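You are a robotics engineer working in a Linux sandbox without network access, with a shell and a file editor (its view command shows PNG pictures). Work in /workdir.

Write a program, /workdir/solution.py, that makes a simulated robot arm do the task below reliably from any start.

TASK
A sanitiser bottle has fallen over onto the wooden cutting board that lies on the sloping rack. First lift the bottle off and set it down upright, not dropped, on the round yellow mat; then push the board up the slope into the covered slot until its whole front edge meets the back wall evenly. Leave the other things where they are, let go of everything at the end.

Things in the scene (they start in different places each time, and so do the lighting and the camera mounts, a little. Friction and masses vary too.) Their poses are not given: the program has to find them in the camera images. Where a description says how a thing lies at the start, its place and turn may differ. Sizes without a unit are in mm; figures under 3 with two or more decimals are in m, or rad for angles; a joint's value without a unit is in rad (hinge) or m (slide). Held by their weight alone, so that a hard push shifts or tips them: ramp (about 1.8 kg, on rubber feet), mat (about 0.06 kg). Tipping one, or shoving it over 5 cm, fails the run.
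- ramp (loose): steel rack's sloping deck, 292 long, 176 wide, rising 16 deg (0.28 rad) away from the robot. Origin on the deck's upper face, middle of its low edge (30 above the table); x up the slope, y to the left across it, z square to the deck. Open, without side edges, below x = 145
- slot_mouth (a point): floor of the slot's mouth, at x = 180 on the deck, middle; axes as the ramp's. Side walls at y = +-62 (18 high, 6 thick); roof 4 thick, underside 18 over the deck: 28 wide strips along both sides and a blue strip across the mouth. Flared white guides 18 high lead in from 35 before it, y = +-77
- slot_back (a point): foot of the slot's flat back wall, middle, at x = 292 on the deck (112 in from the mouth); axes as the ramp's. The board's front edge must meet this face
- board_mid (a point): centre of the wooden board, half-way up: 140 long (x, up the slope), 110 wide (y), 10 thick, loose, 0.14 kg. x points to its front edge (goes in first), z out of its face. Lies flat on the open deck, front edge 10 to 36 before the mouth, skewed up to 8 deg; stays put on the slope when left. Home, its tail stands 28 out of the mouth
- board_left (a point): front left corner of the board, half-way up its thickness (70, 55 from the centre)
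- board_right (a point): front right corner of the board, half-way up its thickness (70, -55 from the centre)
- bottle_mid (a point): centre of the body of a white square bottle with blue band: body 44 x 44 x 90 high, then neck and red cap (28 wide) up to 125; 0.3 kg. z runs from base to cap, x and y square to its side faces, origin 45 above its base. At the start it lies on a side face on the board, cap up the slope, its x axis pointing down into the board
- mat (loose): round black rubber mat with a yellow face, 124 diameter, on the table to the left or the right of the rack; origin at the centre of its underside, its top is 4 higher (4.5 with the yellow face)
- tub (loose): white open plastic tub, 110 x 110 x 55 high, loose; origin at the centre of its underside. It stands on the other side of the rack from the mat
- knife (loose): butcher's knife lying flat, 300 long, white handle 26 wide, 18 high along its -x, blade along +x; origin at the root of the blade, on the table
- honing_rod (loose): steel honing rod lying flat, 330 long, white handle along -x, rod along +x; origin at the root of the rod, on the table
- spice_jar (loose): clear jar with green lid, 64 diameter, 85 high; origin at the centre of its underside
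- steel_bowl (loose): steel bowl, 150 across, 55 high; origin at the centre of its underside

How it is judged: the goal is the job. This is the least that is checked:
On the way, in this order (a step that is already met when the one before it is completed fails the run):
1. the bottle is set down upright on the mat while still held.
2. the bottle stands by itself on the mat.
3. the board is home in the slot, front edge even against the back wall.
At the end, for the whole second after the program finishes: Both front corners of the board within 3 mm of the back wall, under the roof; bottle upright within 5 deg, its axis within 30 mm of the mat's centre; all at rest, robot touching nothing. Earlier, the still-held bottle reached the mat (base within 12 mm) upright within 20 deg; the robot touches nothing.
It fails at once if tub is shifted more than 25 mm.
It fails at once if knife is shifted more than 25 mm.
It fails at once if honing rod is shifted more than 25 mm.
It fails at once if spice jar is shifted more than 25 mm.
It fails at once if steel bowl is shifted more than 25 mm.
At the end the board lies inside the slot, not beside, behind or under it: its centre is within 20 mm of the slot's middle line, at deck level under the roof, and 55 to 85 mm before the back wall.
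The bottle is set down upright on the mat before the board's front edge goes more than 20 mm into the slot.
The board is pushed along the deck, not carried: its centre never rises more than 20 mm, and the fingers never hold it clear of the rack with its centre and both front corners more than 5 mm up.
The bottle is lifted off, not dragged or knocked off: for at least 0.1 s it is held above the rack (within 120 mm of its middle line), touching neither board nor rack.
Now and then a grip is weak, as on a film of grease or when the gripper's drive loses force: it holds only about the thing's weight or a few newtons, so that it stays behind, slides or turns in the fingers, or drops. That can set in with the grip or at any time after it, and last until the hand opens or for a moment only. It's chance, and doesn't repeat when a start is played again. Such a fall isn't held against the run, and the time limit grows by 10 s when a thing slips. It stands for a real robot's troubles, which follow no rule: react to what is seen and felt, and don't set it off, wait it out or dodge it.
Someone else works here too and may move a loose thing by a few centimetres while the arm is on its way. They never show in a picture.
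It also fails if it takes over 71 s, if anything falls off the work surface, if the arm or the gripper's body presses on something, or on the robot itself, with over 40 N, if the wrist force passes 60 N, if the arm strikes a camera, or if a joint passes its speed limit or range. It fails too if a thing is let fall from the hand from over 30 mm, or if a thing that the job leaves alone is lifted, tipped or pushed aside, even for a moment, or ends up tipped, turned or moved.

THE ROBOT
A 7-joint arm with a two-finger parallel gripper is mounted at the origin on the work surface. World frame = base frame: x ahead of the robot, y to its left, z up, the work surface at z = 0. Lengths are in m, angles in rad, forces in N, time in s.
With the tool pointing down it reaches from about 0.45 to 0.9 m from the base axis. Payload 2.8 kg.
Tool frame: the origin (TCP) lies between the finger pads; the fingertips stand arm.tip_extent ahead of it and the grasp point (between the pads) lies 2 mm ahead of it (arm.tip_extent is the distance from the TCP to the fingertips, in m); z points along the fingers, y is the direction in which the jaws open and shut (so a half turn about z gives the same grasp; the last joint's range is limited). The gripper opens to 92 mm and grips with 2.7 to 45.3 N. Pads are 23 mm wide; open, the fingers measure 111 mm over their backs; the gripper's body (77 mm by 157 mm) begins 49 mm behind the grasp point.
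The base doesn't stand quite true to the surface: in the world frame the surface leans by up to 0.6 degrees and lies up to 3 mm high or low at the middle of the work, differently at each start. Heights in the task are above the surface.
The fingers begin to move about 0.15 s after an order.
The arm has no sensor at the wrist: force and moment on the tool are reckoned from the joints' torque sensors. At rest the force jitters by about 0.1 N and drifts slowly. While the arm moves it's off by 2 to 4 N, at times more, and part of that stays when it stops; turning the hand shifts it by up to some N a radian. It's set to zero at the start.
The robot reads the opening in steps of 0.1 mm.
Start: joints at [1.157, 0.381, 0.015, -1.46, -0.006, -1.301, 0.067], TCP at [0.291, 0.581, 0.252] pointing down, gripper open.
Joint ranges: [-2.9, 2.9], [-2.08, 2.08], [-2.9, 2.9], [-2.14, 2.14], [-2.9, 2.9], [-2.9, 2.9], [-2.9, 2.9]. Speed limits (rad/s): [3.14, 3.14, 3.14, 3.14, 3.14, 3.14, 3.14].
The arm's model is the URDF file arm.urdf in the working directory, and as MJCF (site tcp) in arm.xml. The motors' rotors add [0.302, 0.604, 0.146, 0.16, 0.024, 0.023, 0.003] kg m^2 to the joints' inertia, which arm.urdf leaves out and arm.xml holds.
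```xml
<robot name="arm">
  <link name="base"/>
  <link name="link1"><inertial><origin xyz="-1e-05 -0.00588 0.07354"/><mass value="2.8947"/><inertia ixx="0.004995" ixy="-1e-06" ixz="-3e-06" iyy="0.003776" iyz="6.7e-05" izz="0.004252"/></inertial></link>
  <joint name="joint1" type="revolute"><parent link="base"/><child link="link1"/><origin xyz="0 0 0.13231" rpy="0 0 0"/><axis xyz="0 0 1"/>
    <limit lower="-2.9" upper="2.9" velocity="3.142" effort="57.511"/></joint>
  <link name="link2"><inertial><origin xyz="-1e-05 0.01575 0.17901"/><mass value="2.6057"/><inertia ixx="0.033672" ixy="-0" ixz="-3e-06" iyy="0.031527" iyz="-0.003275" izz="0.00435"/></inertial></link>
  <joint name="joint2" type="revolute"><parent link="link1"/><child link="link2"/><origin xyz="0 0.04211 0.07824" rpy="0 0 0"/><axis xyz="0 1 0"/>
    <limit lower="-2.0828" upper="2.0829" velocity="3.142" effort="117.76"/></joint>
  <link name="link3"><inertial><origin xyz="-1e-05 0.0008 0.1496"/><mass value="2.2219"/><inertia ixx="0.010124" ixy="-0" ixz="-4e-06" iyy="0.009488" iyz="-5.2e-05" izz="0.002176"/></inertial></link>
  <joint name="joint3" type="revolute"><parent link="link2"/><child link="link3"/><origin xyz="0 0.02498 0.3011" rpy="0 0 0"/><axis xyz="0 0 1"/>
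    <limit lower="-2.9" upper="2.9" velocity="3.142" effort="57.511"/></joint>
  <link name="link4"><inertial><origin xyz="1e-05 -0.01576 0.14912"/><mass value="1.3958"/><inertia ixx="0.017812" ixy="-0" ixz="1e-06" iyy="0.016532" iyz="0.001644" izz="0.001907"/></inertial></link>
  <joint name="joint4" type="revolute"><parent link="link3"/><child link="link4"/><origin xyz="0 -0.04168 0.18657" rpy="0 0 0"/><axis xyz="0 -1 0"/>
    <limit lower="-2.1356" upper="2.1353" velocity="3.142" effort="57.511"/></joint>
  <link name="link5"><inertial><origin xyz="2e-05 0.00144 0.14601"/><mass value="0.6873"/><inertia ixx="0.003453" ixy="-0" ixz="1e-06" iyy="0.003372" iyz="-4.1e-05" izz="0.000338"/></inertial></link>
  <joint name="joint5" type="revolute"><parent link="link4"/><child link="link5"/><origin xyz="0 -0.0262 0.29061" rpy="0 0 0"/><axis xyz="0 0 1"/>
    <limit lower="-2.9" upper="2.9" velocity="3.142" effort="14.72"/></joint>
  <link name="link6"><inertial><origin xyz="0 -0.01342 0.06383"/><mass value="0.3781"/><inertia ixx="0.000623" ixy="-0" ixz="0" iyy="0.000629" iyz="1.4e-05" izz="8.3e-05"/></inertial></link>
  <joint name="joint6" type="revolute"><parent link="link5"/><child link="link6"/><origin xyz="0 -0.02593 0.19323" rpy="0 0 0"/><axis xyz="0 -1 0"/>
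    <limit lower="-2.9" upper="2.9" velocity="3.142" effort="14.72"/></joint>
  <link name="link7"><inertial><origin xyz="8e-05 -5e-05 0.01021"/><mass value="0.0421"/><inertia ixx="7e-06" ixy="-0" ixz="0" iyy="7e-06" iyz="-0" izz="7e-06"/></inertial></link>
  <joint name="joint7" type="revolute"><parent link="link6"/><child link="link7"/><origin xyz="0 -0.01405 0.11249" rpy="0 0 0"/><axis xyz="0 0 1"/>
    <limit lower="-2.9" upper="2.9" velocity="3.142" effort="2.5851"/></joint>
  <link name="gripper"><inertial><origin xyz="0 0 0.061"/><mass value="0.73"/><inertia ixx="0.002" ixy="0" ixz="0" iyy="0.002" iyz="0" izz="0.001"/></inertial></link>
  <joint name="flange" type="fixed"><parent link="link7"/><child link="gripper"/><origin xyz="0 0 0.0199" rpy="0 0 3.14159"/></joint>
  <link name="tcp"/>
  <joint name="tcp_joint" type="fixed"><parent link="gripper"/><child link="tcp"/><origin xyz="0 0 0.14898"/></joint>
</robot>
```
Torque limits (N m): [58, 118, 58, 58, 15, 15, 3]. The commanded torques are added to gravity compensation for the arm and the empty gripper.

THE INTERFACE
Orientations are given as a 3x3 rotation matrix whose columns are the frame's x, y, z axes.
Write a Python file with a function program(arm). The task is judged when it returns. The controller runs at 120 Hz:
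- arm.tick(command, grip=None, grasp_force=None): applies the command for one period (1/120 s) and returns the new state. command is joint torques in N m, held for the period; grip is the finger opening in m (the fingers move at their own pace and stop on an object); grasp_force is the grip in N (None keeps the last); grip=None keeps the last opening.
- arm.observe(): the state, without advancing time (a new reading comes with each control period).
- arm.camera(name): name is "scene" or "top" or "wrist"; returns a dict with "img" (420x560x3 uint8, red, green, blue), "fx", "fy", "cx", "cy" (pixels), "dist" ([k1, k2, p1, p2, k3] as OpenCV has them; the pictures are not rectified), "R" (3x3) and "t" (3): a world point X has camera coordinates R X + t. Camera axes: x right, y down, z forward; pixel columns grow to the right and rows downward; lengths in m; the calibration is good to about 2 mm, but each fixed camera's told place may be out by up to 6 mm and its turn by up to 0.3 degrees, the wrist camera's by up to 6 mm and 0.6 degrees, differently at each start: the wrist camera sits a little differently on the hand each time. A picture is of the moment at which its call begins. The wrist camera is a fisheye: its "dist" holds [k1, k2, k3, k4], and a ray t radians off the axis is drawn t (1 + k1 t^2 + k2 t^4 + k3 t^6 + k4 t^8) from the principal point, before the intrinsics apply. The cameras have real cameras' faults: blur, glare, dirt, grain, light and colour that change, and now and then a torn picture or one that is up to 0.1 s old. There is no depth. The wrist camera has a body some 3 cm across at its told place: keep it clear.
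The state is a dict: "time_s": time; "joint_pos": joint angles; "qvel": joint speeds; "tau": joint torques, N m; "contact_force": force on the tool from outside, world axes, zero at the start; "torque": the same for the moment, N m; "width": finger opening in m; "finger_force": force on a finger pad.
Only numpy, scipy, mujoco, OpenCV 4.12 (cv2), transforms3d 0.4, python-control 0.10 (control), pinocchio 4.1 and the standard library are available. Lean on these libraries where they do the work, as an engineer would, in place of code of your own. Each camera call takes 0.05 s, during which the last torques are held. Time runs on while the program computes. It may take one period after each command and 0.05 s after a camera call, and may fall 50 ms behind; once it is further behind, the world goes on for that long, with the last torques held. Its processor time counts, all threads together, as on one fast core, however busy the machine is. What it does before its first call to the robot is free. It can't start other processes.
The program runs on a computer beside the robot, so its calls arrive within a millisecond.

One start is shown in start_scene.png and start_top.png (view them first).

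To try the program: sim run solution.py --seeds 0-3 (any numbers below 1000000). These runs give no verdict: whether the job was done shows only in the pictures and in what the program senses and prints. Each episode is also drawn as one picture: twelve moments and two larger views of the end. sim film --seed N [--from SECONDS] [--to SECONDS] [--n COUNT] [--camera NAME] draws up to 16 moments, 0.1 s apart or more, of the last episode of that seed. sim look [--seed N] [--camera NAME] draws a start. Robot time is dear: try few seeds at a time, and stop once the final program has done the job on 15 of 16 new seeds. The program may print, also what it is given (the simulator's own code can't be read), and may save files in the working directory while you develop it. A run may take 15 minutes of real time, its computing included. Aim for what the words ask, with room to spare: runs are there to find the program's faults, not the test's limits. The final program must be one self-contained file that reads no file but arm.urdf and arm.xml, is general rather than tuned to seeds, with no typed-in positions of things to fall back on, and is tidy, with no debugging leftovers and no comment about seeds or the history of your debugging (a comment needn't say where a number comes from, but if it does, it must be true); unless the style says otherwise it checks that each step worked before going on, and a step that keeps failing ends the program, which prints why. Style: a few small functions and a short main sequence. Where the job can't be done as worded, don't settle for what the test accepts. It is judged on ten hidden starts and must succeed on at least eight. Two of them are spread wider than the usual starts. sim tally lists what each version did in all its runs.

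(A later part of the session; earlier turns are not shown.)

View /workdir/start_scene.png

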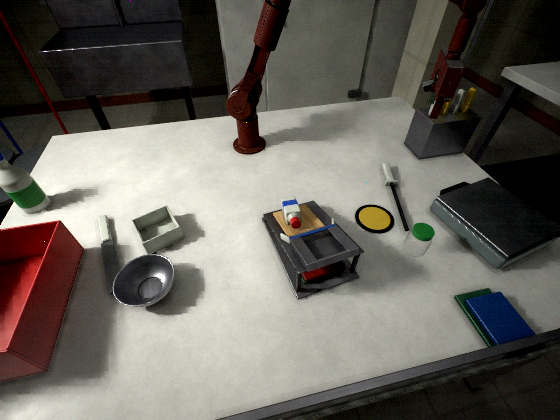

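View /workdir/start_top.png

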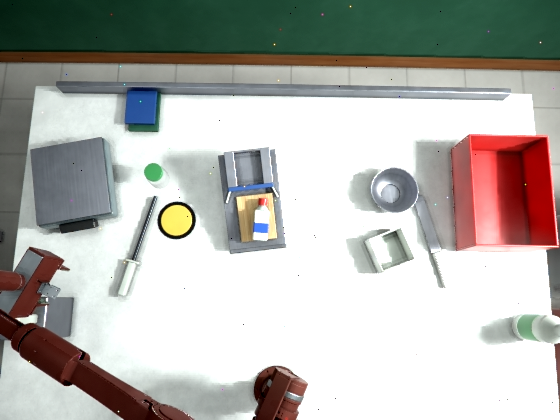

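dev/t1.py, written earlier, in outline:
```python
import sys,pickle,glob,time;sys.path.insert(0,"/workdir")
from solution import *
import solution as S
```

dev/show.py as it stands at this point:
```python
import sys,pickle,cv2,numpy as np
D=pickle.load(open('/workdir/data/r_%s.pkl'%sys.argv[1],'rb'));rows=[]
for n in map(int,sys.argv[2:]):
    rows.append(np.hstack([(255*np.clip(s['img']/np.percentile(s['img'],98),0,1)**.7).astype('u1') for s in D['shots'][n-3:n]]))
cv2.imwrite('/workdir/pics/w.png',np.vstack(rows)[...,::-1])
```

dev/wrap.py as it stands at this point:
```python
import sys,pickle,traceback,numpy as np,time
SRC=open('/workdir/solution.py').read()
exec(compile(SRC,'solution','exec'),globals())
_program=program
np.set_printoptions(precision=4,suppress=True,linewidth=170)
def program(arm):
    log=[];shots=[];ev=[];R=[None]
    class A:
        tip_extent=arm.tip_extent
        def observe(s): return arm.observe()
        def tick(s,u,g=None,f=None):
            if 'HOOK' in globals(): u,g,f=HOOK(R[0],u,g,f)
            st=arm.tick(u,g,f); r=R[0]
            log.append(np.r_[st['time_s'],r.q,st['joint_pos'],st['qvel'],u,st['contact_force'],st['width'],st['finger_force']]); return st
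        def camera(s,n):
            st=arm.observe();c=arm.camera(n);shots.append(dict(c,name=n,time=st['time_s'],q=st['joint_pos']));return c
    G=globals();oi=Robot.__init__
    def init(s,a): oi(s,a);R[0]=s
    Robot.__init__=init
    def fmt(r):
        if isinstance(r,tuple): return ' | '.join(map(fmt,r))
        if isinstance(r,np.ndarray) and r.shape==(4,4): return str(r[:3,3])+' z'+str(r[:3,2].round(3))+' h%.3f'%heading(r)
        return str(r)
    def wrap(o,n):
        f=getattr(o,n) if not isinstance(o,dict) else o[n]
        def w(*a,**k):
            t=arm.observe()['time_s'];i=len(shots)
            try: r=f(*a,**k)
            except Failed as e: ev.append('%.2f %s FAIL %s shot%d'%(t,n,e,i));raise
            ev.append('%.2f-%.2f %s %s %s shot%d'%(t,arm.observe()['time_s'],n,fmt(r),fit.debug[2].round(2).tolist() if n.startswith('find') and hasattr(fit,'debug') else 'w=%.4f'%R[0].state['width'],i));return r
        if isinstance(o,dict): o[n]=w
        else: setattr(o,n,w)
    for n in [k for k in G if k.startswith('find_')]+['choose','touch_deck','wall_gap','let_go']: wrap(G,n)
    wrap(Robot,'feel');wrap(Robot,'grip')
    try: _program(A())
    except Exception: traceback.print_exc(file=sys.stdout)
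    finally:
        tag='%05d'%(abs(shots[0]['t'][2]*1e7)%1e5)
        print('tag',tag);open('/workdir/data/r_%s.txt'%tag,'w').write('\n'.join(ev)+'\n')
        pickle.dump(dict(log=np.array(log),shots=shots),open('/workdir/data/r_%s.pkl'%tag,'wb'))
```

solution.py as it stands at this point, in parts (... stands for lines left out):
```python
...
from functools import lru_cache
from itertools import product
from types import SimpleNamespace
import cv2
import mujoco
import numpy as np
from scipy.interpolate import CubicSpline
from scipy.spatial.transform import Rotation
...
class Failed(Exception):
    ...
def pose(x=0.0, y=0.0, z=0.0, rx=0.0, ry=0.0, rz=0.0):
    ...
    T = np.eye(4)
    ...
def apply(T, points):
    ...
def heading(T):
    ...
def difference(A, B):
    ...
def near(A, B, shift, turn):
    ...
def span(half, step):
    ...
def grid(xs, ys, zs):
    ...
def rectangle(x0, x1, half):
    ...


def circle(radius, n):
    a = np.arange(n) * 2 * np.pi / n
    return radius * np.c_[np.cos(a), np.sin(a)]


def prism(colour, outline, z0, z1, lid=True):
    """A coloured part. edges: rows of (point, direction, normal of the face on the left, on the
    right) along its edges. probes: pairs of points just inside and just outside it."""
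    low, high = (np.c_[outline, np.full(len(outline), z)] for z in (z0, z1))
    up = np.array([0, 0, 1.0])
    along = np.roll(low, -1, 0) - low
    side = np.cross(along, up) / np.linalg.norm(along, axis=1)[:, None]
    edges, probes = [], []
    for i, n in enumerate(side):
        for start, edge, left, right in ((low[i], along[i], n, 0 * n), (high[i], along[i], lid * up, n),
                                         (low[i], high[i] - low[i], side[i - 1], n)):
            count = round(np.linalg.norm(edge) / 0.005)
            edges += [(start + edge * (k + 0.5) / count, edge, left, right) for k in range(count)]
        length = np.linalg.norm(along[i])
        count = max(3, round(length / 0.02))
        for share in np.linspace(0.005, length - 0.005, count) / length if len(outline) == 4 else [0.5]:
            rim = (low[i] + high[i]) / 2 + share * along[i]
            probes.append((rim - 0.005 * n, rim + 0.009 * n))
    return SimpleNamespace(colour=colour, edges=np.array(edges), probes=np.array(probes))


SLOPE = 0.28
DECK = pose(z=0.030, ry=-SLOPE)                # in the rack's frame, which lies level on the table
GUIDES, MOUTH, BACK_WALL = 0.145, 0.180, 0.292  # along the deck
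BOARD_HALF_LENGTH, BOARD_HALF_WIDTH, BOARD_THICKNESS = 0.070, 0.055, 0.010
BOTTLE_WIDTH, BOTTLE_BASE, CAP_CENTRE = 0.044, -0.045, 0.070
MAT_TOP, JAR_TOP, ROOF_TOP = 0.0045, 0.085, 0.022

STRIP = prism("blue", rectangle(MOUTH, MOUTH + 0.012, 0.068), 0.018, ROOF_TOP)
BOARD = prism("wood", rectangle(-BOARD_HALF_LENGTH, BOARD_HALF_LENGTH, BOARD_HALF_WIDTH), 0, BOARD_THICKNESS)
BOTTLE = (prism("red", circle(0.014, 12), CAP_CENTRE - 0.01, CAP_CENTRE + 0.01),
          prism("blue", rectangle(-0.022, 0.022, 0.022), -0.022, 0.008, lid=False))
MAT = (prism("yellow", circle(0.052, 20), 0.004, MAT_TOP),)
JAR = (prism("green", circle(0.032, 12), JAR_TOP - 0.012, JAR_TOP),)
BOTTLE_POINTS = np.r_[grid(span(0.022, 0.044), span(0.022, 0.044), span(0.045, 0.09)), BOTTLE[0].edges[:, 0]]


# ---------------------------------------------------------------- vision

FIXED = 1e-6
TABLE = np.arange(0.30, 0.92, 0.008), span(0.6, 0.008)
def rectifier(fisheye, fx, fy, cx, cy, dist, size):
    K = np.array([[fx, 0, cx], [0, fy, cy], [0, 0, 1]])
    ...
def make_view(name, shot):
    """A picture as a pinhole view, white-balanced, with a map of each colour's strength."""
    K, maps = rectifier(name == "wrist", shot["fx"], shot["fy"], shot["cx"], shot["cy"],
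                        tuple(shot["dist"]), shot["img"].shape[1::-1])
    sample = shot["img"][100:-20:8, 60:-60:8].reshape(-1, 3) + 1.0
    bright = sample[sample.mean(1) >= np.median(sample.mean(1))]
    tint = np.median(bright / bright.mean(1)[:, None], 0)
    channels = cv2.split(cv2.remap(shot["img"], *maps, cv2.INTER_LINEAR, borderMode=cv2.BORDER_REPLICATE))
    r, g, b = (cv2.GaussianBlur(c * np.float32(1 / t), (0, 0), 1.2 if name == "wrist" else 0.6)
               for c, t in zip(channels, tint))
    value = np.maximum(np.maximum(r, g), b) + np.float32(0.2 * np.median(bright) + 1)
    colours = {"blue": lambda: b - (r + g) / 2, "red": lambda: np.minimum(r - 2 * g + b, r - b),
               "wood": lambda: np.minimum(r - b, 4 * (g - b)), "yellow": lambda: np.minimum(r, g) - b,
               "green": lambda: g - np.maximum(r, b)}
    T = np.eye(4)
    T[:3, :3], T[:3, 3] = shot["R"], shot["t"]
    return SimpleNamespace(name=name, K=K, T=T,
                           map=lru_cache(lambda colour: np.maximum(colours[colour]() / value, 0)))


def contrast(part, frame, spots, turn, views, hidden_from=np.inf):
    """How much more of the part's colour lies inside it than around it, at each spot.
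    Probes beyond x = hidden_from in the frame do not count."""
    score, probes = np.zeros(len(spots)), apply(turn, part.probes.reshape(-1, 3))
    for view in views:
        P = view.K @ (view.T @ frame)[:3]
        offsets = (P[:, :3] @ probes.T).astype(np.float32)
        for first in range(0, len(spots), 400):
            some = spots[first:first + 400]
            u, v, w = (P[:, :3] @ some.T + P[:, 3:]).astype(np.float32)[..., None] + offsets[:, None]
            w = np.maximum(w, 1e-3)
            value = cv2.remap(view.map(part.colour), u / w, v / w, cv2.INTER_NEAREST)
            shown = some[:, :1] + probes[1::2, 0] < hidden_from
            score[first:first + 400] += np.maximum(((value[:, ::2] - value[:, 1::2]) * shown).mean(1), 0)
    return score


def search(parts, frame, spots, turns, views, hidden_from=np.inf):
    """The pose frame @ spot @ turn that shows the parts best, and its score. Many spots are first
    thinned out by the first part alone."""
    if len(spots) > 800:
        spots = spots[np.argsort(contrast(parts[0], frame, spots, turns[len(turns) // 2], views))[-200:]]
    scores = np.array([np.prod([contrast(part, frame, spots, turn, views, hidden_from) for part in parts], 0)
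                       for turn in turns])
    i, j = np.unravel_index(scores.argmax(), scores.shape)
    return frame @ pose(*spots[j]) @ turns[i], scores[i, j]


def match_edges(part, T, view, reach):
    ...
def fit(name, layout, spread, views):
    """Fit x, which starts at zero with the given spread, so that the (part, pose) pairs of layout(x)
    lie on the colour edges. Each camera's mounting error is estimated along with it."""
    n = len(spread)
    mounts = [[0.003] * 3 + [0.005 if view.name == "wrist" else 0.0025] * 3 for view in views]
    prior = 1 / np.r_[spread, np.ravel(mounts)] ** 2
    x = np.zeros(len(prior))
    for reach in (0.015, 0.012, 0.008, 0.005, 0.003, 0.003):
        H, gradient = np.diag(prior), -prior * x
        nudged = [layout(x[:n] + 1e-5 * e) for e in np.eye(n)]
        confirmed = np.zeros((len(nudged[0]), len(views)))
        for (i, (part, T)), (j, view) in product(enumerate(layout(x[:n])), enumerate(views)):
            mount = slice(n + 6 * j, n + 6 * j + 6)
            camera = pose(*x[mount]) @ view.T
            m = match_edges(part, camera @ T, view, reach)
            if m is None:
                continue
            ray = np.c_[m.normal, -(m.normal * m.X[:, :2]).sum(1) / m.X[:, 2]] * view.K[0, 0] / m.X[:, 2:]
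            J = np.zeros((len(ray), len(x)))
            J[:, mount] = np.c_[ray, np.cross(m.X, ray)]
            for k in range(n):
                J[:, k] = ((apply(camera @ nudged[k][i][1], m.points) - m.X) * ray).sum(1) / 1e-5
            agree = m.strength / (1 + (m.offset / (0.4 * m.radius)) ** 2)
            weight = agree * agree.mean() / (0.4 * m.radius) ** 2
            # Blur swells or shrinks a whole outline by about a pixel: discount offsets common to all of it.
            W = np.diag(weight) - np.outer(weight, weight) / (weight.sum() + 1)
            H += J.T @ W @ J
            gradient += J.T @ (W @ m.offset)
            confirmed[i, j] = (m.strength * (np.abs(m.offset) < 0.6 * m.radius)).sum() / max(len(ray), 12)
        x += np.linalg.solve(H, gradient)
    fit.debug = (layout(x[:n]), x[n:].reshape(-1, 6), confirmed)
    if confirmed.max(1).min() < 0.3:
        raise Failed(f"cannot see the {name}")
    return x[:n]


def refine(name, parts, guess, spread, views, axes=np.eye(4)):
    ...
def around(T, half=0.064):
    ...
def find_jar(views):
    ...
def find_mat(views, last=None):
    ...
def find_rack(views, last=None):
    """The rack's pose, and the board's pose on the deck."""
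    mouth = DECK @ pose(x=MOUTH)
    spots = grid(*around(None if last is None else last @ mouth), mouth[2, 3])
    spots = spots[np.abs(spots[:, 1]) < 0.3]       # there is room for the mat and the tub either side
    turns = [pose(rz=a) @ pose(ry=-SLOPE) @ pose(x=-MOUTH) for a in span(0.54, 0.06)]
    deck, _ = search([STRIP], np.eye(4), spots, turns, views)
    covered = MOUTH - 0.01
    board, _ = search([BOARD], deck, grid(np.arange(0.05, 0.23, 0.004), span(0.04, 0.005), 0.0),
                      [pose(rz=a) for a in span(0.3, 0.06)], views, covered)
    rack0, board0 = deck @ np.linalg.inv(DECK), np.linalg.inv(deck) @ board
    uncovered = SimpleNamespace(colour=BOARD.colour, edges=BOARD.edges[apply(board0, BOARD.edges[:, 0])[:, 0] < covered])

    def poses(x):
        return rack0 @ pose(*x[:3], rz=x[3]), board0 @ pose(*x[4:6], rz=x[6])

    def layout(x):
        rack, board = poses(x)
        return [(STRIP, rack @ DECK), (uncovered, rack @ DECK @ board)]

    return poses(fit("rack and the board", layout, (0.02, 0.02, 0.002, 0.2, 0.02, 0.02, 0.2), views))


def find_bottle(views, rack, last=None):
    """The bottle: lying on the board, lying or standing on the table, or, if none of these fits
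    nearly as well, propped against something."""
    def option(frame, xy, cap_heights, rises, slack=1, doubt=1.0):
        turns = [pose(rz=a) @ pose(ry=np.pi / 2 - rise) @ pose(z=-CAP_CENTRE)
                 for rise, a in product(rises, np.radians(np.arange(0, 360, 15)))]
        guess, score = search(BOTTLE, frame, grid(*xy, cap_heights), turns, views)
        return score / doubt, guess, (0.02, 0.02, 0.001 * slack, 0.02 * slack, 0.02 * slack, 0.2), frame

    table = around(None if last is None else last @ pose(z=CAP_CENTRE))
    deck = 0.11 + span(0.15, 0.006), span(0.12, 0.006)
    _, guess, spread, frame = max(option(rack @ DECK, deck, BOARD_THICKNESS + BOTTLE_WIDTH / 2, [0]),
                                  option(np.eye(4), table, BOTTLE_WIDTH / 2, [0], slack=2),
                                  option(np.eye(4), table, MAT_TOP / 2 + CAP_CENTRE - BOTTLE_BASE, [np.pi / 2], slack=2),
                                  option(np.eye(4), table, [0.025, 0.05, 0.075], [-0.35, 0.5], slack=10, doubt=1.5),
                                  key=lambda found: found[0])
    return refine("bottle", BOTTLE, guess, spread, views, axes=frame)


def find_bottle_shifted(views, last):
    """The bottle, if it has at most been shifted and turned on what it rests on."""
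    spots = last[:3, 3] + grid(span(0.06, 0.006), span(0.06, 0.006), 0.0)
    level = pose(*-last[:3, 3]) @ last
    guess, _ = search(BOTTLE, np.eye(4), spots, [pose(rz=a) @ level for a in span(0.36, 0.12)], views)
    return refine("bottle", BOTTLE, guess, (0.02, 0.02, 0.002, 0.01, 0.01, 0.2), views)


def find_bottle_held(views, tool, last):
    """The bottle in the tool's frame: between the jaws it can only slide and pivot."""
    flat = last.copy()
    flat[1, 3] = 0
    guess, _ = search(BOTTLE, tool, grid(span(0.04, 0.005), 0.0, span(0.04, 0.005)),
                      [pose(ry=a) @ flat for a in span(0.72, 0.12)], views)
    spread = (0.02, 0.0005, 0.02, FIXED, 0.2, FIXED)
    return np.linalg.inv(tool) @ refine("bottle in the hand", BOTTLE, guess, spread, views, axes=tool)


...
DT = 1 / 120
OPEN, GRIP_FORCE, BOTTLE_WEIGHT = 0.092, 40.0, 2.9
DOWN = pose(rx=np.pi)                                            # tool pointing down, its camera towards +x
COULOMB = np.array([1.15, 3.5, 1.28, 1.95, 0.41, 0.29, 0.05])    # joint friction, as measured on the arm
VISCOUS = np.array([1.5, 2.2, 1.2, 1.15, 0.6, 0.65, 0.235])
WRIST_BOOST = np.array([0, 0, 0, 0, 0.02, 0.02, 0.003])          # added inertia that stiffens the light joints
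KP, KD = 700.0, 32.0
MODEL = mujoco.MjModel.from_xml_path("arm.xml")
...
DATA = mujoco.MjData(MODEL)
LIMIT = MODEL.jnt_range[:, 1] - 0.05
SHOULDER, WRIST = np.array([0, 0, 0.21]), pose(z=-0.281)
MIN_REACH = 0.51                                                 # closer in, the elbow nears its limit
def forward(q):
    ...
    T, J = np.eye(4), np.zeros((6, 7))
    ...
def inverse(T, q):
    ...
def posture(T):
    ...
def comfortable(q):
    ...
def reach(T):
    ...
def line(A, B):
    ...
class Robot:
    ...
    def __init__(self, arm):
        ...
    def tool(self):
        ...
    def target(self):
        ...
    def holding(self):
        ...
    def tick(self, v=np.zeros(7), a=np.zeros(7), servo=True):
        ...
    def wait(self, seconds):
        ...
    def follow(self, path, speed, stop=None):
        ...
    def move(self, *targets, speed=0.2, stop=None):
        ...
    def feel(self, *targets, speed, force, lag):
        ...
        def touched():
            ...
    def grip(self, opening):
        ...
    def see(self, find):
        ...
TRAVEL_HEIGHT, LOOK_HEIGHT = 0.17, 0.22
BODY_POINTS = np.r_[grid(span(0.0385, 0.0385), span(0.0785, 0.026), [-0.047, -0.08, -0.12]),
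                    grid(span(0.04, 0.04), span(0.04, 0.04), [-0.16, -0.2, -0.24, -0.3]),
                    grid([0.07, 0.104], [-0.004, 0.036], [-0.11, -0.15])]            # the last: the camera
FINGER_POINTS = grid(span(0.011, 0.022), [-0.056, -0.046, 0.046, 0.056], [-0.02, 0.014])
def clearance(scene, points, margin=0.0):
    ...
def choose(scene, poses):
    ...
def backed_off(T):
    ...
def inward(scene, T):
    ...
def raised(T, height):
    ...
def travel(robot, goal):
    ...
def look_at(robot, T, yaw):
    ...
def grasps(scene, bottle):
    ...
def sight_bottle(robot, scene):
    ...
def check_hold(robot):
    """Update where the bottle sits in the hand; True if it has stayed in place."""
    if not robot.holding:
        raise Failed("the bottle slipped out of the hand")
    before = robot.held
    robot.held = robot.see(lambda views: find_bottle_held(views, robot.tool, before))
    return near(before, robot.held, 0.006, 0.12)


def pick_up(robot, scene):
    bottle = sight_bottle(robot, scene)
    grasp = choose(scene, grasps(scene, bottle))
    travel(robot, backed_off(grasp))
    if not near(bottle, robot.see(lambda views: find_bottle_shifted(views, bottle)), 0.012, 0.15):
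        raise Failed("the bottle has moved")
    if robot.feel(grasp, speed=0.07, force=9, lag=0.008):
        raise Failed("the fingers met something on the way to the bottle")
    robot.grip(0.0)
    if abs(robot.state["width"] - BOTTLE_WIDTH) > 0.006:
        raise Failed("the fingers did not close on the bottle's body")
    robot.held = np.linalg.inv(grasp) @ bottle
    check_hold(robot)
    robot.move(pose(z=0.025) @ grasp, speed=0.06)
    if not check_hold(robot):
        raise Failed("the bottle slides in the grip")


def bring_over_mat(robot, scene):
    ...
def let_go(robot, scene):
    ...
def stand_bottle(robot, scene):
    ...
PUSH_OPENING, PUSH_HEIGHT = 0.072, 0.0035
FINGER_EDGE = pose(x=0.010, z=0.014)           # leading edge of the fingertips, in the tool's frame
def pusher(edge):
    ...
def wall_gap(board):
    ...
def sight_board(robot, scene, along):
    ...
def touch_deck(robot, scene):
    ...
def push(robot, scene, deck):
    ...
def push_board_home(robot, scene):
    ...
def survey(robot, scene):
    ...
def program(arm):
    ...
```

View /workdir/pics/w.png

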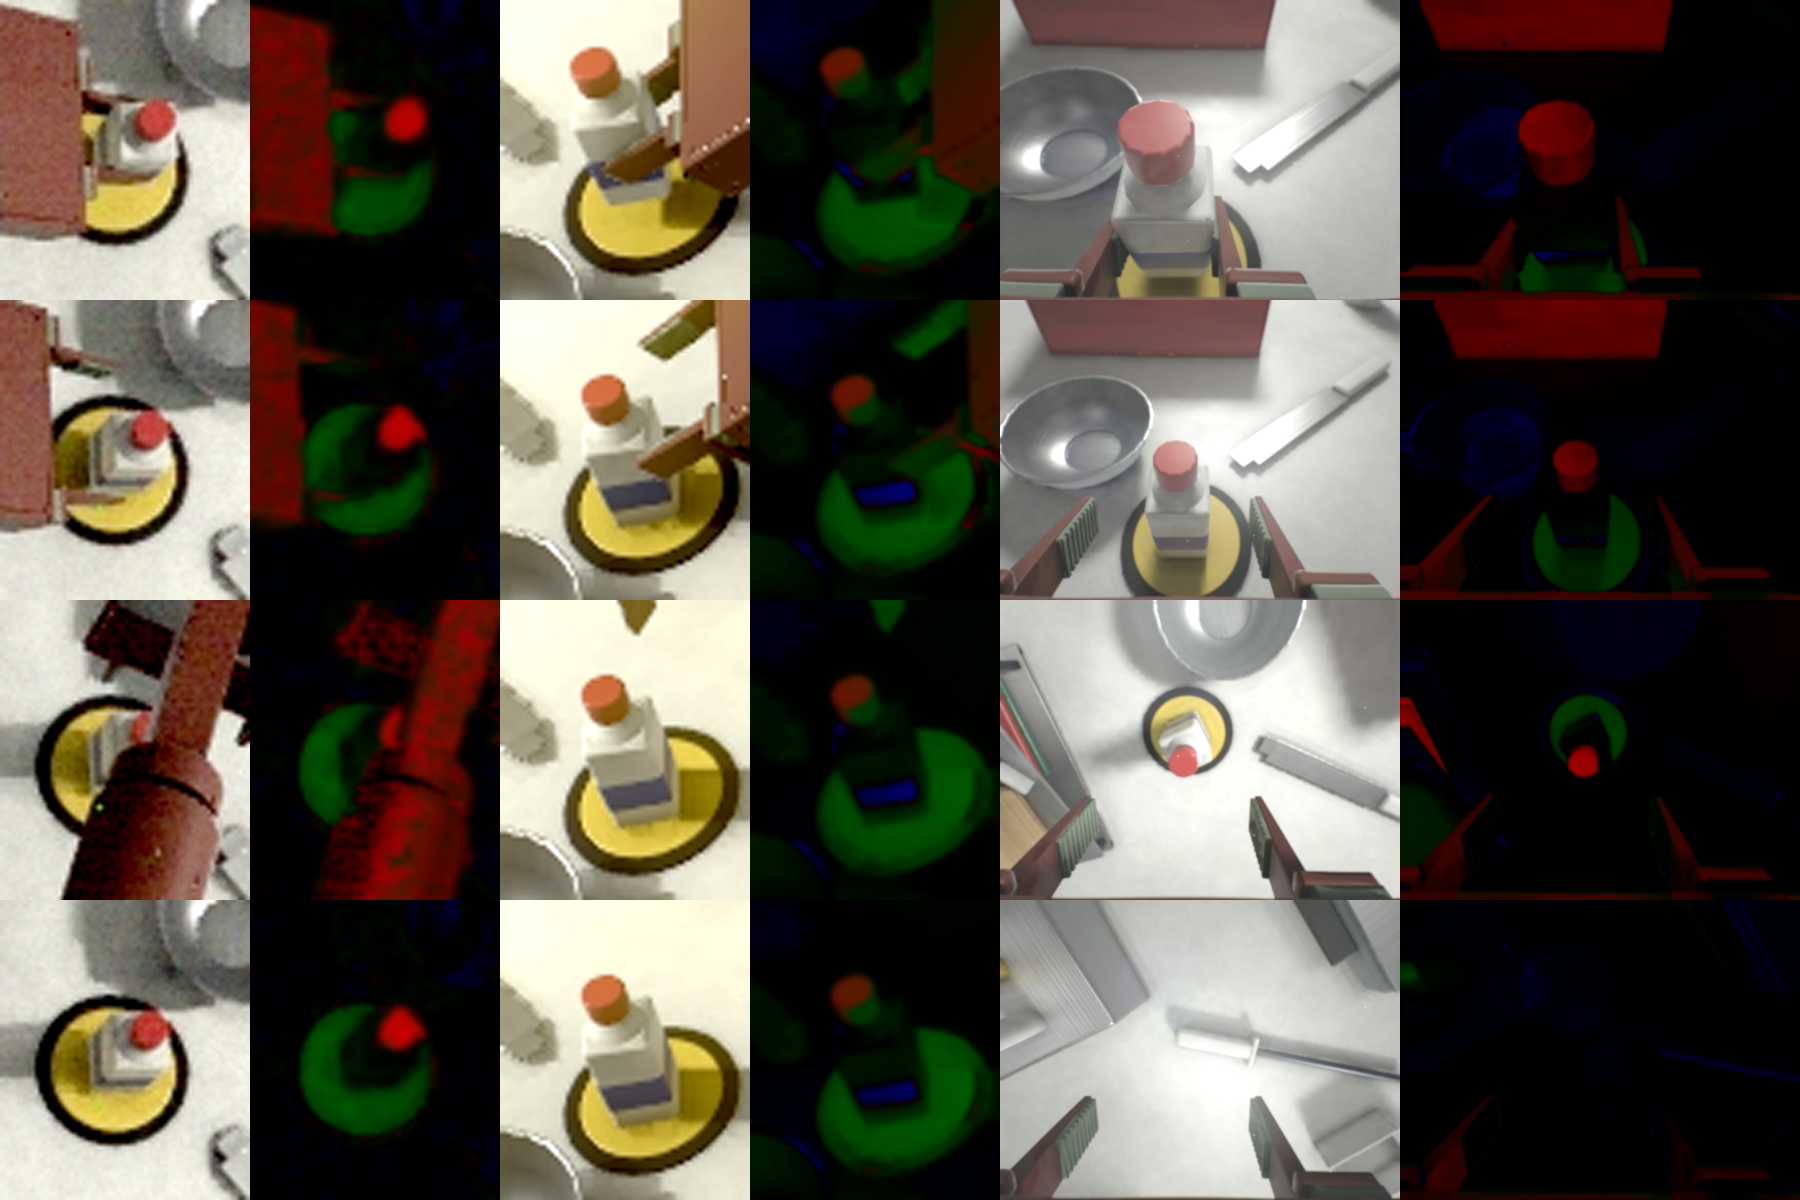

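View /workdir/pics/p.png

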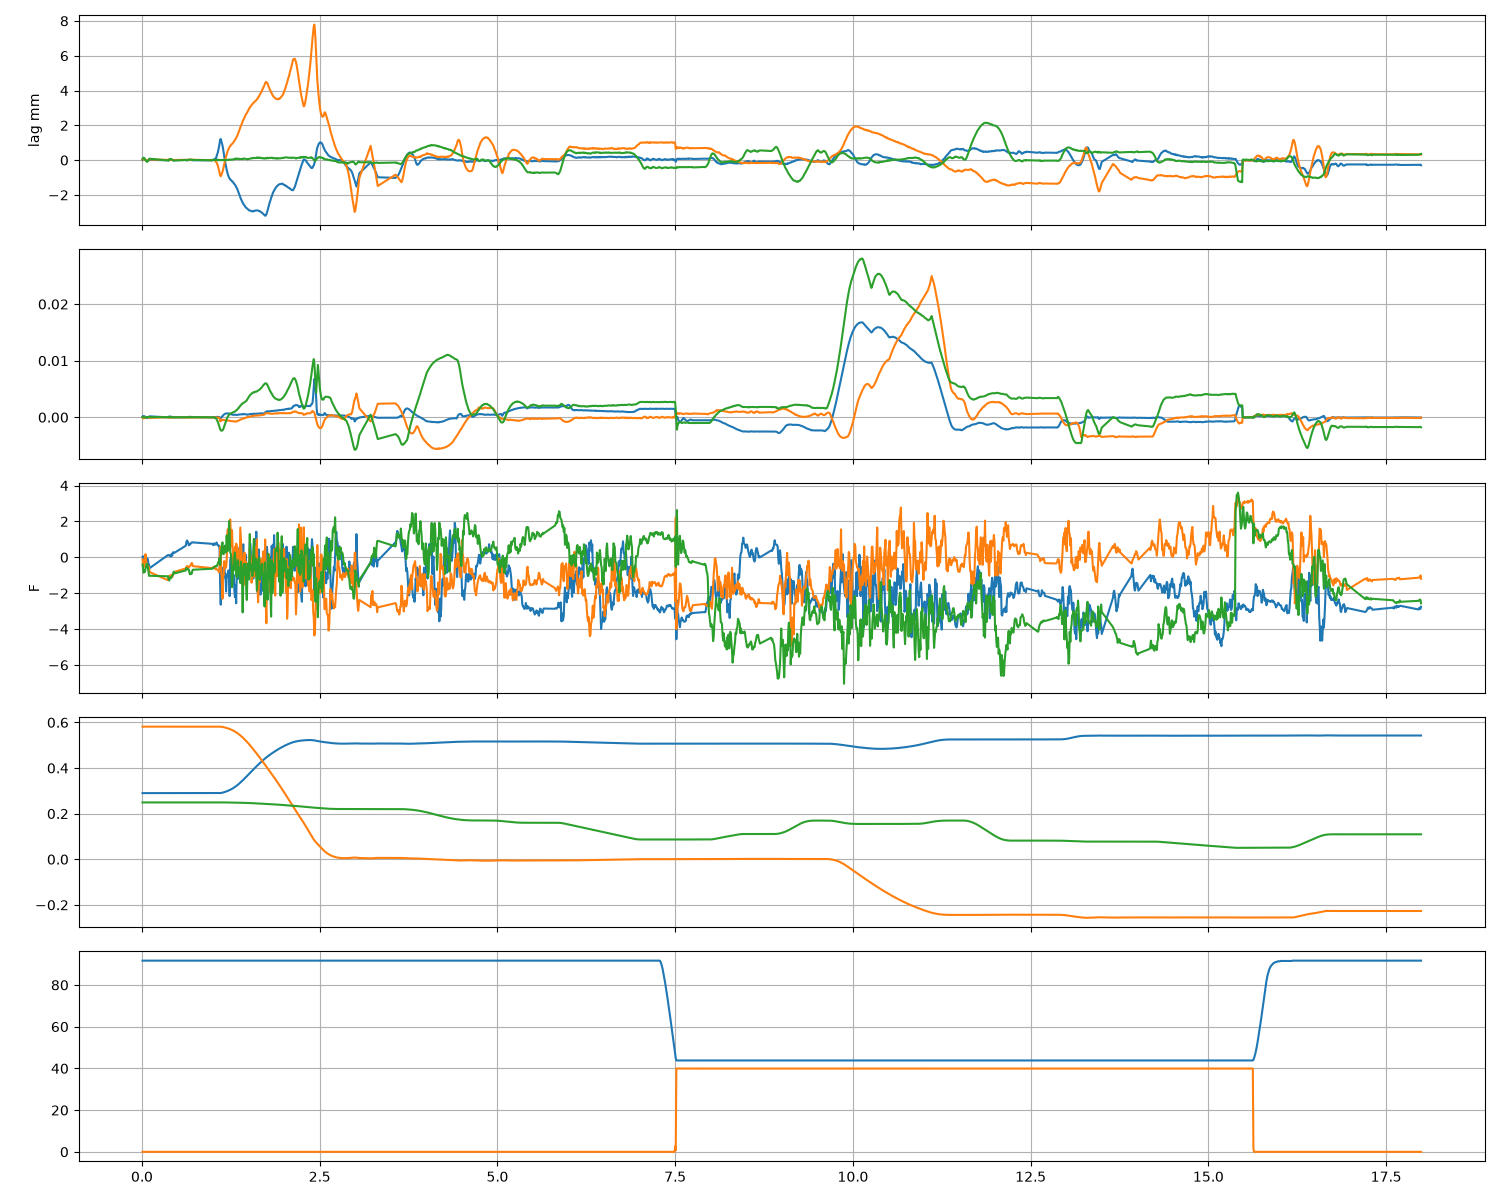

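```bash
cd /workdir; python - <<'E'
s=open('solution.py').read()
a=s.index('    sample = shot["img"]');b=s.index('def contrast')
s=s[:a]+'''    sample = shot["img"][100:-20:6, 60:-60:6].reshape(-1, 3) + 1.0
    level = np.float32(np.percentile(sample, 75))
    sample = sample[sample.max(1) <= max(235, np.percentile(sample.max(1), 5))]      # not blown out
    sample = sample[sample.mean(1) >= np.median(sample.mean(1))]
    tint = np.median(sample / sample.mean(1)[:, None], 0)
    channels = cv2.split(cv2.remap(shot["img"], *maps, cv2.INTER_LINEAR, borderMode=cv2.BORDER_REPLICATE))
    r, g, b = (cv2.GaussianBlur(c * np.float32(1 / t), (0, 0), 1.2 if name == "wrist" else 0.6)
               for c, t in zip(channels, tint))
    value = np.maximum(np.maximum(r, g), b) + 0.2 * level + 1
    colours = {"blue": lambda: np.maximum((b - (r + g) / 2) / value, -0.12),
               "red": lambda: np.maximum(np.minimum(r - 2 * g + b, r - b) / value, 0),
               "wood": lambda: np.maximum(np.minimum(r - b, 4 * (g - b)) / value, 0),
               "yellow": lambda: np.maximum(2 * (np.minimum(r, g) - b) / (value + level), 0),
               "green": lambda: np.maximum((g - np.maximum(r, b)) / value, 0)}
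    T = np.eye(4)
    T[:3, :3], T[:3, 3] = shot["R"], shot["t"]
    return SimpleNamespace(name=name, K=K, T=T, map=lru_cache(lambda colour: colours[colour]()))


'''+s[b:]
s=s.replace('''def prism(colour, outline, z0, z1, lid=True):
    """A coloured part. edges: rows of (point, direction, normal of the face on the left, on the
    right) along its edges. probes: pairs of points just inside and just outside it."""''','''def prism(colour, outline, z0, z1, need=0.0, lid=True):
    """A coloured part. edges: rows of (point, direction, normal of the face on the left, on the
    right) along its edges. probes: pairs of points just inside and just outside it.
    need: the share of its outline that must be seen for a fit to be believed."""''')
s=s.replace("SimpleNamespace(colour=colour, edges=np.array(edges), probes","SimpleNamespace(colour=colour, need=need, edges=np.array(edges), probes")
s=s.replace("0.018, ROOF_TOP)","0.018, ROOF_TOP, need=0.6)").replace("0, BOARD_THICKNESS)\nBOTTLE","0, BOARD_THICKNESS, need=0.35)\nBOTTLE").replace("CAP_CENTRE + 0.01),","CAP_CENTRE + 0.01, need=0.6),").replace("0.004, MAT_TOP),","0.004, MAT_TOP, need=0.4),")
s=s.replace("SimpleNamespace(colour=BOARD.colour, edges","SimpleNamespace(colour=BOARD.colour, need=BOARD.need,\n                                edges")
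s=s.replace("    if confirmed.max(1).min() < 0.3:","    if any(np.linalg.norm(shares) < part.need for shares, (part, _) in zip(confirmed, nudged[0])):")
s=s.replace('''    scores = np.array([np.prod([contrast(part, frame, spots, turn, views, hidden_from) for part in parts], 0)
                       for turn in turns])''','''    scores = np.array([np.prod([contrast(part, frame, spots, turn, views, hidden_from) + 0.1 * (part.need == 0)
                                for part in parts], 0) for turn in turns])''')
open('solution.py','w').write(s)
E
cat > dev/t5.py <<'E'
from t1 import *
import re
def f(T): return str(T[:3,3])+' z'+str(T[:3,2].round(3))+' h%.3f'%heading(T)
def replay(tag,only=None):
    D=pickle.load(open('/workdir/data/r_%s.pkl'%tag,'rb'));rack=None;mat=None;held=None;b=None
    for l in open('/workdir/data/r_%s.txt'%tag):
        m=re.search(r'(find_\w+).*shot(\d+)',l)
        if not m: continue
        n=int(m[2]);sh=D['shots'][n-3:n];vs=[make_view(s['name'],s) for s in sh];k=m[1]
        try:
            if k=='find_rack': rack,bd=find_rack(vs,rack);r=f(rack)+' '+f(bd)+' gap %.1f'%(1e3*wall_gap(bd))
            elif k=='find_mat': mat=find_mat(vs,mat);r=f(mat)
            elif k=='find_bottle': b=find_bottle(vs,rack);r=f(b);held=None
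            elif k=='find_bottle_shifted': r=f(find_bottle_shifted(vs,b))
            elif k=='find_bottle_held':
                tool=forward(sh[2]['q'])[0]
                if held is None: held=np.linalg.inv(pose(x=-0.005, z=0.008, ry=.6 - np.pi / 2) @ DOWN)
                held=find_bottle_held(vs,tool,held);r=f(held)
            else: continue
        except Failed as e: r='FAIL'
        if only is None or k in only or r=='FAIL': print(n,k,r,fit.debug[2].round(2).tolist())
if __name__=='__main__':
    for t in sys.argv[1].split(','): print(t);replay(t,sys.argv[2:] or None)
E
python dev/t5.py 27667; python dev/t1.py
```

```text
27667
3 find_rack [0.4492 0.0114 0.0009] z[ 0. -0.  1.] h-0.165 [0.0885 0.0055 0.    ] z[-0. -0.  1.] h-0.109 gap 139.9 [[0.95, 1.0, 0.0], [0.34, 0.48, 0.0]]
6 find_mat [ 0.5211 -0.2482  0.0005] z[ 0. -0.  1.] h-0.000 [[1.0, 1.0, 0.0]]
9 find_bottle [0.5066 0.0045 0.0809] z[ 0.873 -0.407  0.269] h-0.168 [[1.0, 1.0, 0.0], [1.0, 0.55, 0.0]]
12 find_rack [0.4453 0.0102 0.0002] z[ 0. -0.  1.] h-0.166 [ 0.0895  0.004  -0.    ] z[-0.  0.  1.] h-0.115 gap 139.2 [[0.07, 1.0, 1.0], [0.4, 0.48, 0.88]]
15 find_bottle [0.5013 0.0044 0.0794] z[ 0.875 -0.402  0.269] h-0.180 [[0.0, 1.0, 1.0], [0.46, 0.57, 0.62]]
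18 find_bottle_shifted [0.5012 0.0052 0.0791] z[ 0.878 -0.397  0.267] h-0.170 [[0.11, 1.0, 0.99], [0.31, 0.6, 0.9]]
21 find_bottle_held [-0.0047 -0.      0.0098] z[ 0.833 -0.    -0.553] h-0.000 [[0.19, 1.0, 0.83], [0.14, 0.0, 0.31]]
24 find_bottle_held [-0.0062 -0.      0.0112] z[ 0.837 -0.    -0.548] h-0.000 [[0.18, 1.0, 0.93], [0.3, 0.0, 0.58]]
27 find_bottle_held [-0.0027  0.      0.008 ] z[ 0.829 -0.    -0.56 ] h0.000 [[1.0, 0.61, 0.6], [0.0, 0.15, 0.49]]
30 find_mat [ 0.5389 -0.258   0.0004] z[0. 0. 1.] h0.000 [[0.7, 0.65, 0.05]]
33 find_bottle_held [-0.0026 -0.      0.0079] z[ 0.828 -0.    -0.561] h0.000 [[1.0, 0.62, 0.75], [0.0, 0.24, 0.33]]
36 find_bottle_held [-0.0024  0.      0.0083] z[ 0.828 -0.    -0.561] h0.000 [[1.0, 0.62, 0.75], [0.0, 0.22, 0.38]]
39 find_bottle_held [-0.0023 -0.      0.0083] z[ 0.826 -0.    -0.564] h0.000 [[1.0, 0.62, 0.75], [0.0, 0.21, 0.41]]
42 find_bottle [ 0.5404 -0.2612  0.0465] z[0.02  0.006 1.   ] h1.536 [[1.0, 0.7, 0.78], [0.05, 0.34, 0.38]]
45 find_bottle [ 0.5405 -0.2612  0.0465] z[0.02  0.006 1.   ] h-0.031 [[1.0, 0.7, 0.79], [0.05, 0.32, 0.36]]
48 find_bottle [ 0.5404 -0.2613  0.0465] z[0.019 0.006 1.   ] h-1.604 [[1.0, 0.71, 0.78], [0.05, 0.34, 0.36]]
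51 find_rack [0.4469 0.0115 0.0011] z[ 0. -0.  1.] h-0.167 [ 0.0885  0.0036 -0.    ] z[-0. -0.  1.] h-0.114 gap 140.2 [[0.82, 1.0, 0.63], [0.46, 0.36, 0.66]]
54 find_bottle [ 0.54   -0.262   0.0479] z[ 0.031 -0.002  1.   ] h2.859 [[1.0, 0.6, 0.0], [0.02, 0.33, 0.39]]
57 find_bottle [ 0.5399 -0.262   0.0479] z[ 0.029 -0.002  1.   ] h1.283 [[1.0, 0.6, 0.0], [0.0, 0.35, 0.37]]
60 find_rack [0.4491 0.0105 0.0005] z[ 0. -0.  1.] h-0.162 [0.0885 0.0053 0.    ] z[-0. -0.  1.] h-0.133 gap 141.4 [[0.98, 1.0, 0.0], [0.51, 0.57, 0.27]]
63 find_bottle [ 0.5392 -0.2618  0.0475] z[ 0.013 -0.006  1.   ] h-0.023 [[0.49, 0.69, 1.0], [0.05, 0.38, 0.25]]
66 find_bottle [ 0.539  -0.2616  0.0475] z[ 0.014 -0.006  1.   ] h1.548 [[0.47, 0.69, 1.0], [0.06, 0.38, 0.25]]
69 find_bottle [ 0.5389 -0.2612  0.0474] z[ 0.013 -0.005  1.   ] h3.122 [[0.4, 0.69, 1.0], [0.03, 0.38, 0.25]]
72 find_bottle [ 0.5388 -0.2613  0.0474] z[ 0.013 -0.005  1.   ] h-1.592 [[0.42, 0.69, 1.0], [0.02, 0.38, 0.25]]
75 find_bottle [ 0.5391 -0.2612  0.0474] z[ 0.007 -0.01   1.   ] h1.463 [[0.44, 0.61, 0.95], [0.01, 0.35, 0.3]]
78 find_bottle [ 0.5384 -0.2615  0.0473] z[ 0.012 -0.005  1.   ] h-1.594 [[0.4, 0.69, 1.0], [0.02, 0.38, 0.25]]
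81 find_bottle [ 0.5426 -0.2624  0.0478] z[0.003 0.01  1.   ] h-2.833 [[1.0, 0.63, 0.0], [0.02, 0.4, 0.0]]
84 find_bottle [ 0.5423 -0.2622  0.0477] z[0.006 0.009 1.   ] h1.850 [[1.0, 0.64, 0.0], [0.02, 0.4, 0.0]]
87 find_bottle [ 0.5424 -0.2623  0.0478] z[0.005 0.008 1.   ] h0.286 [[1.0, 0.64, 0.0], [0.02, 0.4, 0.0]]
[0, 1, 2] [ 0.4523 -0.0109 -0.0012  0.1789] [ 0.0822 -0.001  -0.023 ] [ 0.0622 -0.0078  0.0316] [ 1.     -0.0027 -0.0022] -0.005 [ 0.5173 -0.246  -0.001 ] [0.628 0.36 ] [0.05 0.08 0.23 0.06]
     [[[1.0, 1.0, 0.0], [0.93, 0.88, 0.0]], [[0.9, 1.0, 0.0], [0.81, 0.78, 0.0]], [[1.0, 1.0, 0.0]]] [ 0.0007  0.0001 -0.0012 -0.0012 -0.0001 -0.0005]
[4, 5, 3] [ 0.4505 -0.0111 -0.0009  0.182 ] [ 0.0811 -0.0001 -0.0263] [ 0.0636 -0.0071  0.0317] [ 1.     -0.0094  0.0009] 0.003 [ 0.5156 -0.2462 -0.0015] [0.628 0.36 ] [0.02 0.08 0.16 0.05]
     [[[0.0, 1.0, 0.98], [0.61, 0.89, 0.7]], [[0.0, 1.0, 0.64], [0.31, 0.77, 0.67]], [[1.0, 1.0, 0.18]]] [ 0.0004  0.0001 -0.0009  0.0007 -0.0001  0.0004]
[7, 8, 6] [ 0.4493 -0.0113 -0.0008  0.1758] [ 0.0816 -0.0016 -0.0196] [ 0.0629 -0.009   0.0317] [ 1.     -0.0027 -0.0001] -0.004 [ 0.5154 -0.2477 -0.0004] [0.628 0.36 ] [0.02 0.08 0.15 0.06]
     [[[0.83, 0.98, 0.87], [0.79, 0.88, 0.49]], [[0.9, 1.0, 0.6], [0.81, 0.77, 0.79]], [[1.0, 1.0, 0.68]]] [ 0.0004  0.0001 -0.0009 -0.001  -0.0002 -0.0003]
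[10, 11, 9] [ 0.4504 -0.0105 -0.0008  0.1802] [ 0.0812 -0.0006 -0.0221] [ 0.0634 -0.0075  0.0317] [ 1.     -0.0044 -0.0007] -0.0 [ 0.5154 -0.2461 -0.0014] [0.628 0.36 ] [0.02 0.08 0.17 0.05]
     [[[0.42, 1.0, 0.4], [0.76, 0.9, 0.63]], [[0.07, 1.0, 0.66], [0.25, 0.55, 0.62]], [[1.0, 1.0, 0.18]]] [ 0.0002  0.0001 -0.0007 -0.0001  0.      0.    ]
[0, 1, 2] [ 0.4672 -0.0159  0.0008  0.1094] [0.0845 0.0044 0.1064] [ 0.0736 -0.0048  0.0321] [ 0.9978 -0.0657  0.0063] 0.002 [0.4527 0.3014 0.0005] [0.644 0.352] [0.03 0.1  0.2  0.06]
     [[[0.98, 1.0, 0.0], [0.19, 0.67, 0.0]], [[0.9, 1.0, 0.0], [0.76, 0.81, 0.0]], [[0.95, 1.0, 1.0]]] [-0.0002 -0.      0.0004  0.0006 -0.0011  0.0001]
[4, 5, 3] [ 0.4658 -0.0194  0.0001  0.114 ] [0.0912 0.0056 0.1115] [ 0.0753 -0.0038  0.032 ] [ 0.9977 -0.0668  0.0112] 0.001 [0.4519 0.3006 0.0004] [0.644 0.352] [0.02 0.09 0.17 0.06]
     [[[0.07, 1.0, 0.98], [0.26, 0.7, 0.85]], [[0.16, 1.0, 0.92], [0.81, 0.81, 0.99]], [[0.9, 1.0, 0.97]]] [ 0.0001  0.      0.0002  0.0004 -0.0023 -0.0003]
[7, 8, 6] [ 0.4686 -0.0184 -0.0002  0.1168] [0.0895 0.0059 0.104 ] [ 0.0726 -0.0034  0.0321] [ 0.9972 -0.0747  0.0064] 0.001 [0.4514 0.3023 0.0005] [0.644 0.36 ] [0.02 0.07 0.16 0.07]
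     [[[0.9, 1.0, 0.4], [0.17, 0.73, 0.54]], [[0.98, 1.0, 0.43], [0.78, 0.81, 0.68]], [[0.92, 1.0, 0.94]]] [-0.      0.0001  0.0004  0.0003 -0.0011 -0.    ]
[10, 11, 9] [ 0.4662 -0.0192  0.0007  0.1169] [0.0877 0.0056 0.1041] [ 0.0746 -0.006   0.032 ] [ 0.9979 -0.0645  0.0063] -0.002 [0.4521 0.3005 0.0003] [0.644 0.352] [0.02 0.09 0.19 0.08]
     [[[0.18, 1.0, 0.89], [0.19, 0.72, 0.62]], [[0.16, 1.0, 0.95], [0.28, 0.73, 0.96]], [[0.9, 1.0, 0.95]]] [ 0.0001 -0.0001 -0.     -0.0004 -0.0011 -0.0004]
[0, 1, 2] [ 0.4273  0.0415 -0.0008  0.1158] [ 0.0961 -0.0036 -0.0283] [ 0.0736 -0.0063  0.0318] [ 0.9931 -0.1175  0.0003] -0.001 [ 0.4189  0.2462 -0.0008] [0.628 0.36 ] [0.01 0.04 0.1  0.03]
     [[[1.0, 1.0, 0.0], [0.86, 0.62, 0.0]], [[0.85, 1.0, 0.0], [0.81, 0.81, 0.0]], [[1.0, 1.0, 0.58]]] [ 0.0004  0.0002 -0.0008 -0.0003 -0.0003 -0.001 ]
[4, 5, 3] [ 0.4242  0.0446 -0.0008  0.1108] [ 0.0963 -0.0036 -0.0242] [ 0.0747 -0.0064  0.0317] [ 0.9929 -0.1194  0.0006] -0.01 [ 0.4199  0.2482 -0.0006] [0.628 0.36 ] [0.02 0.05 0.11 0.04]
     [[[0.57, 1.0, 0.96], [0.54, 0.62, 0.88]], [[0.45, 1.0, 1.0], [0.44, 0.8, 0.69]], [[1.0, 1.0, 0.68]]] [ 0.0002  0.0004 -0.0008 -0.0021 -0.0001 -0.0014]
[7, 8, 6] [ 0.4229  0.0438 -0.0011  0.1097] [ 0.095  -0.0032 -0.0231] [ 0.0754 -0.007   0.0317] [ 0.9925 -0.1221  0.0032] -0.002 [ 0.419   0.2481 -0.0006] [0.628 0.36 ] [0.01 0.06 0.1  0.03]
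     [[[0.58, 1.0, 0.98], [0.45, 0.56, 0.84]], [[0.95, 1.0, 1.0], [0.29, 0.8, 0.66]], [[1.0, 1.0, 0.93]]] [ 0.0003  0.     -0.0007 -0.0004 -0.0007 -0.0001]
[10, 11, 9] [ 0.4247  0.0445 -0.0005  0.1138] [ 0.0821 -0.0032 -0.0217] [ 0.0753 -0.0065  0.0317] [ 0.9926 -0.1215  0.0075] -0.008 [ 0.4203  0.2479 -0.0007] [0.628 0.36 ] [0.01 0.05 0.09 0.03]
     [[[0.46, 1.0, 0.79], [0.27, 0.62, 0.73]], [[0.19, 1.0, 1.0], [0.66, 0.55, 0.69]], [[1.0, 1.0, 0.66]]] [ 0.0002  0.0002 -0.0007 -0.0021 -0.0016 -0.0021]
```

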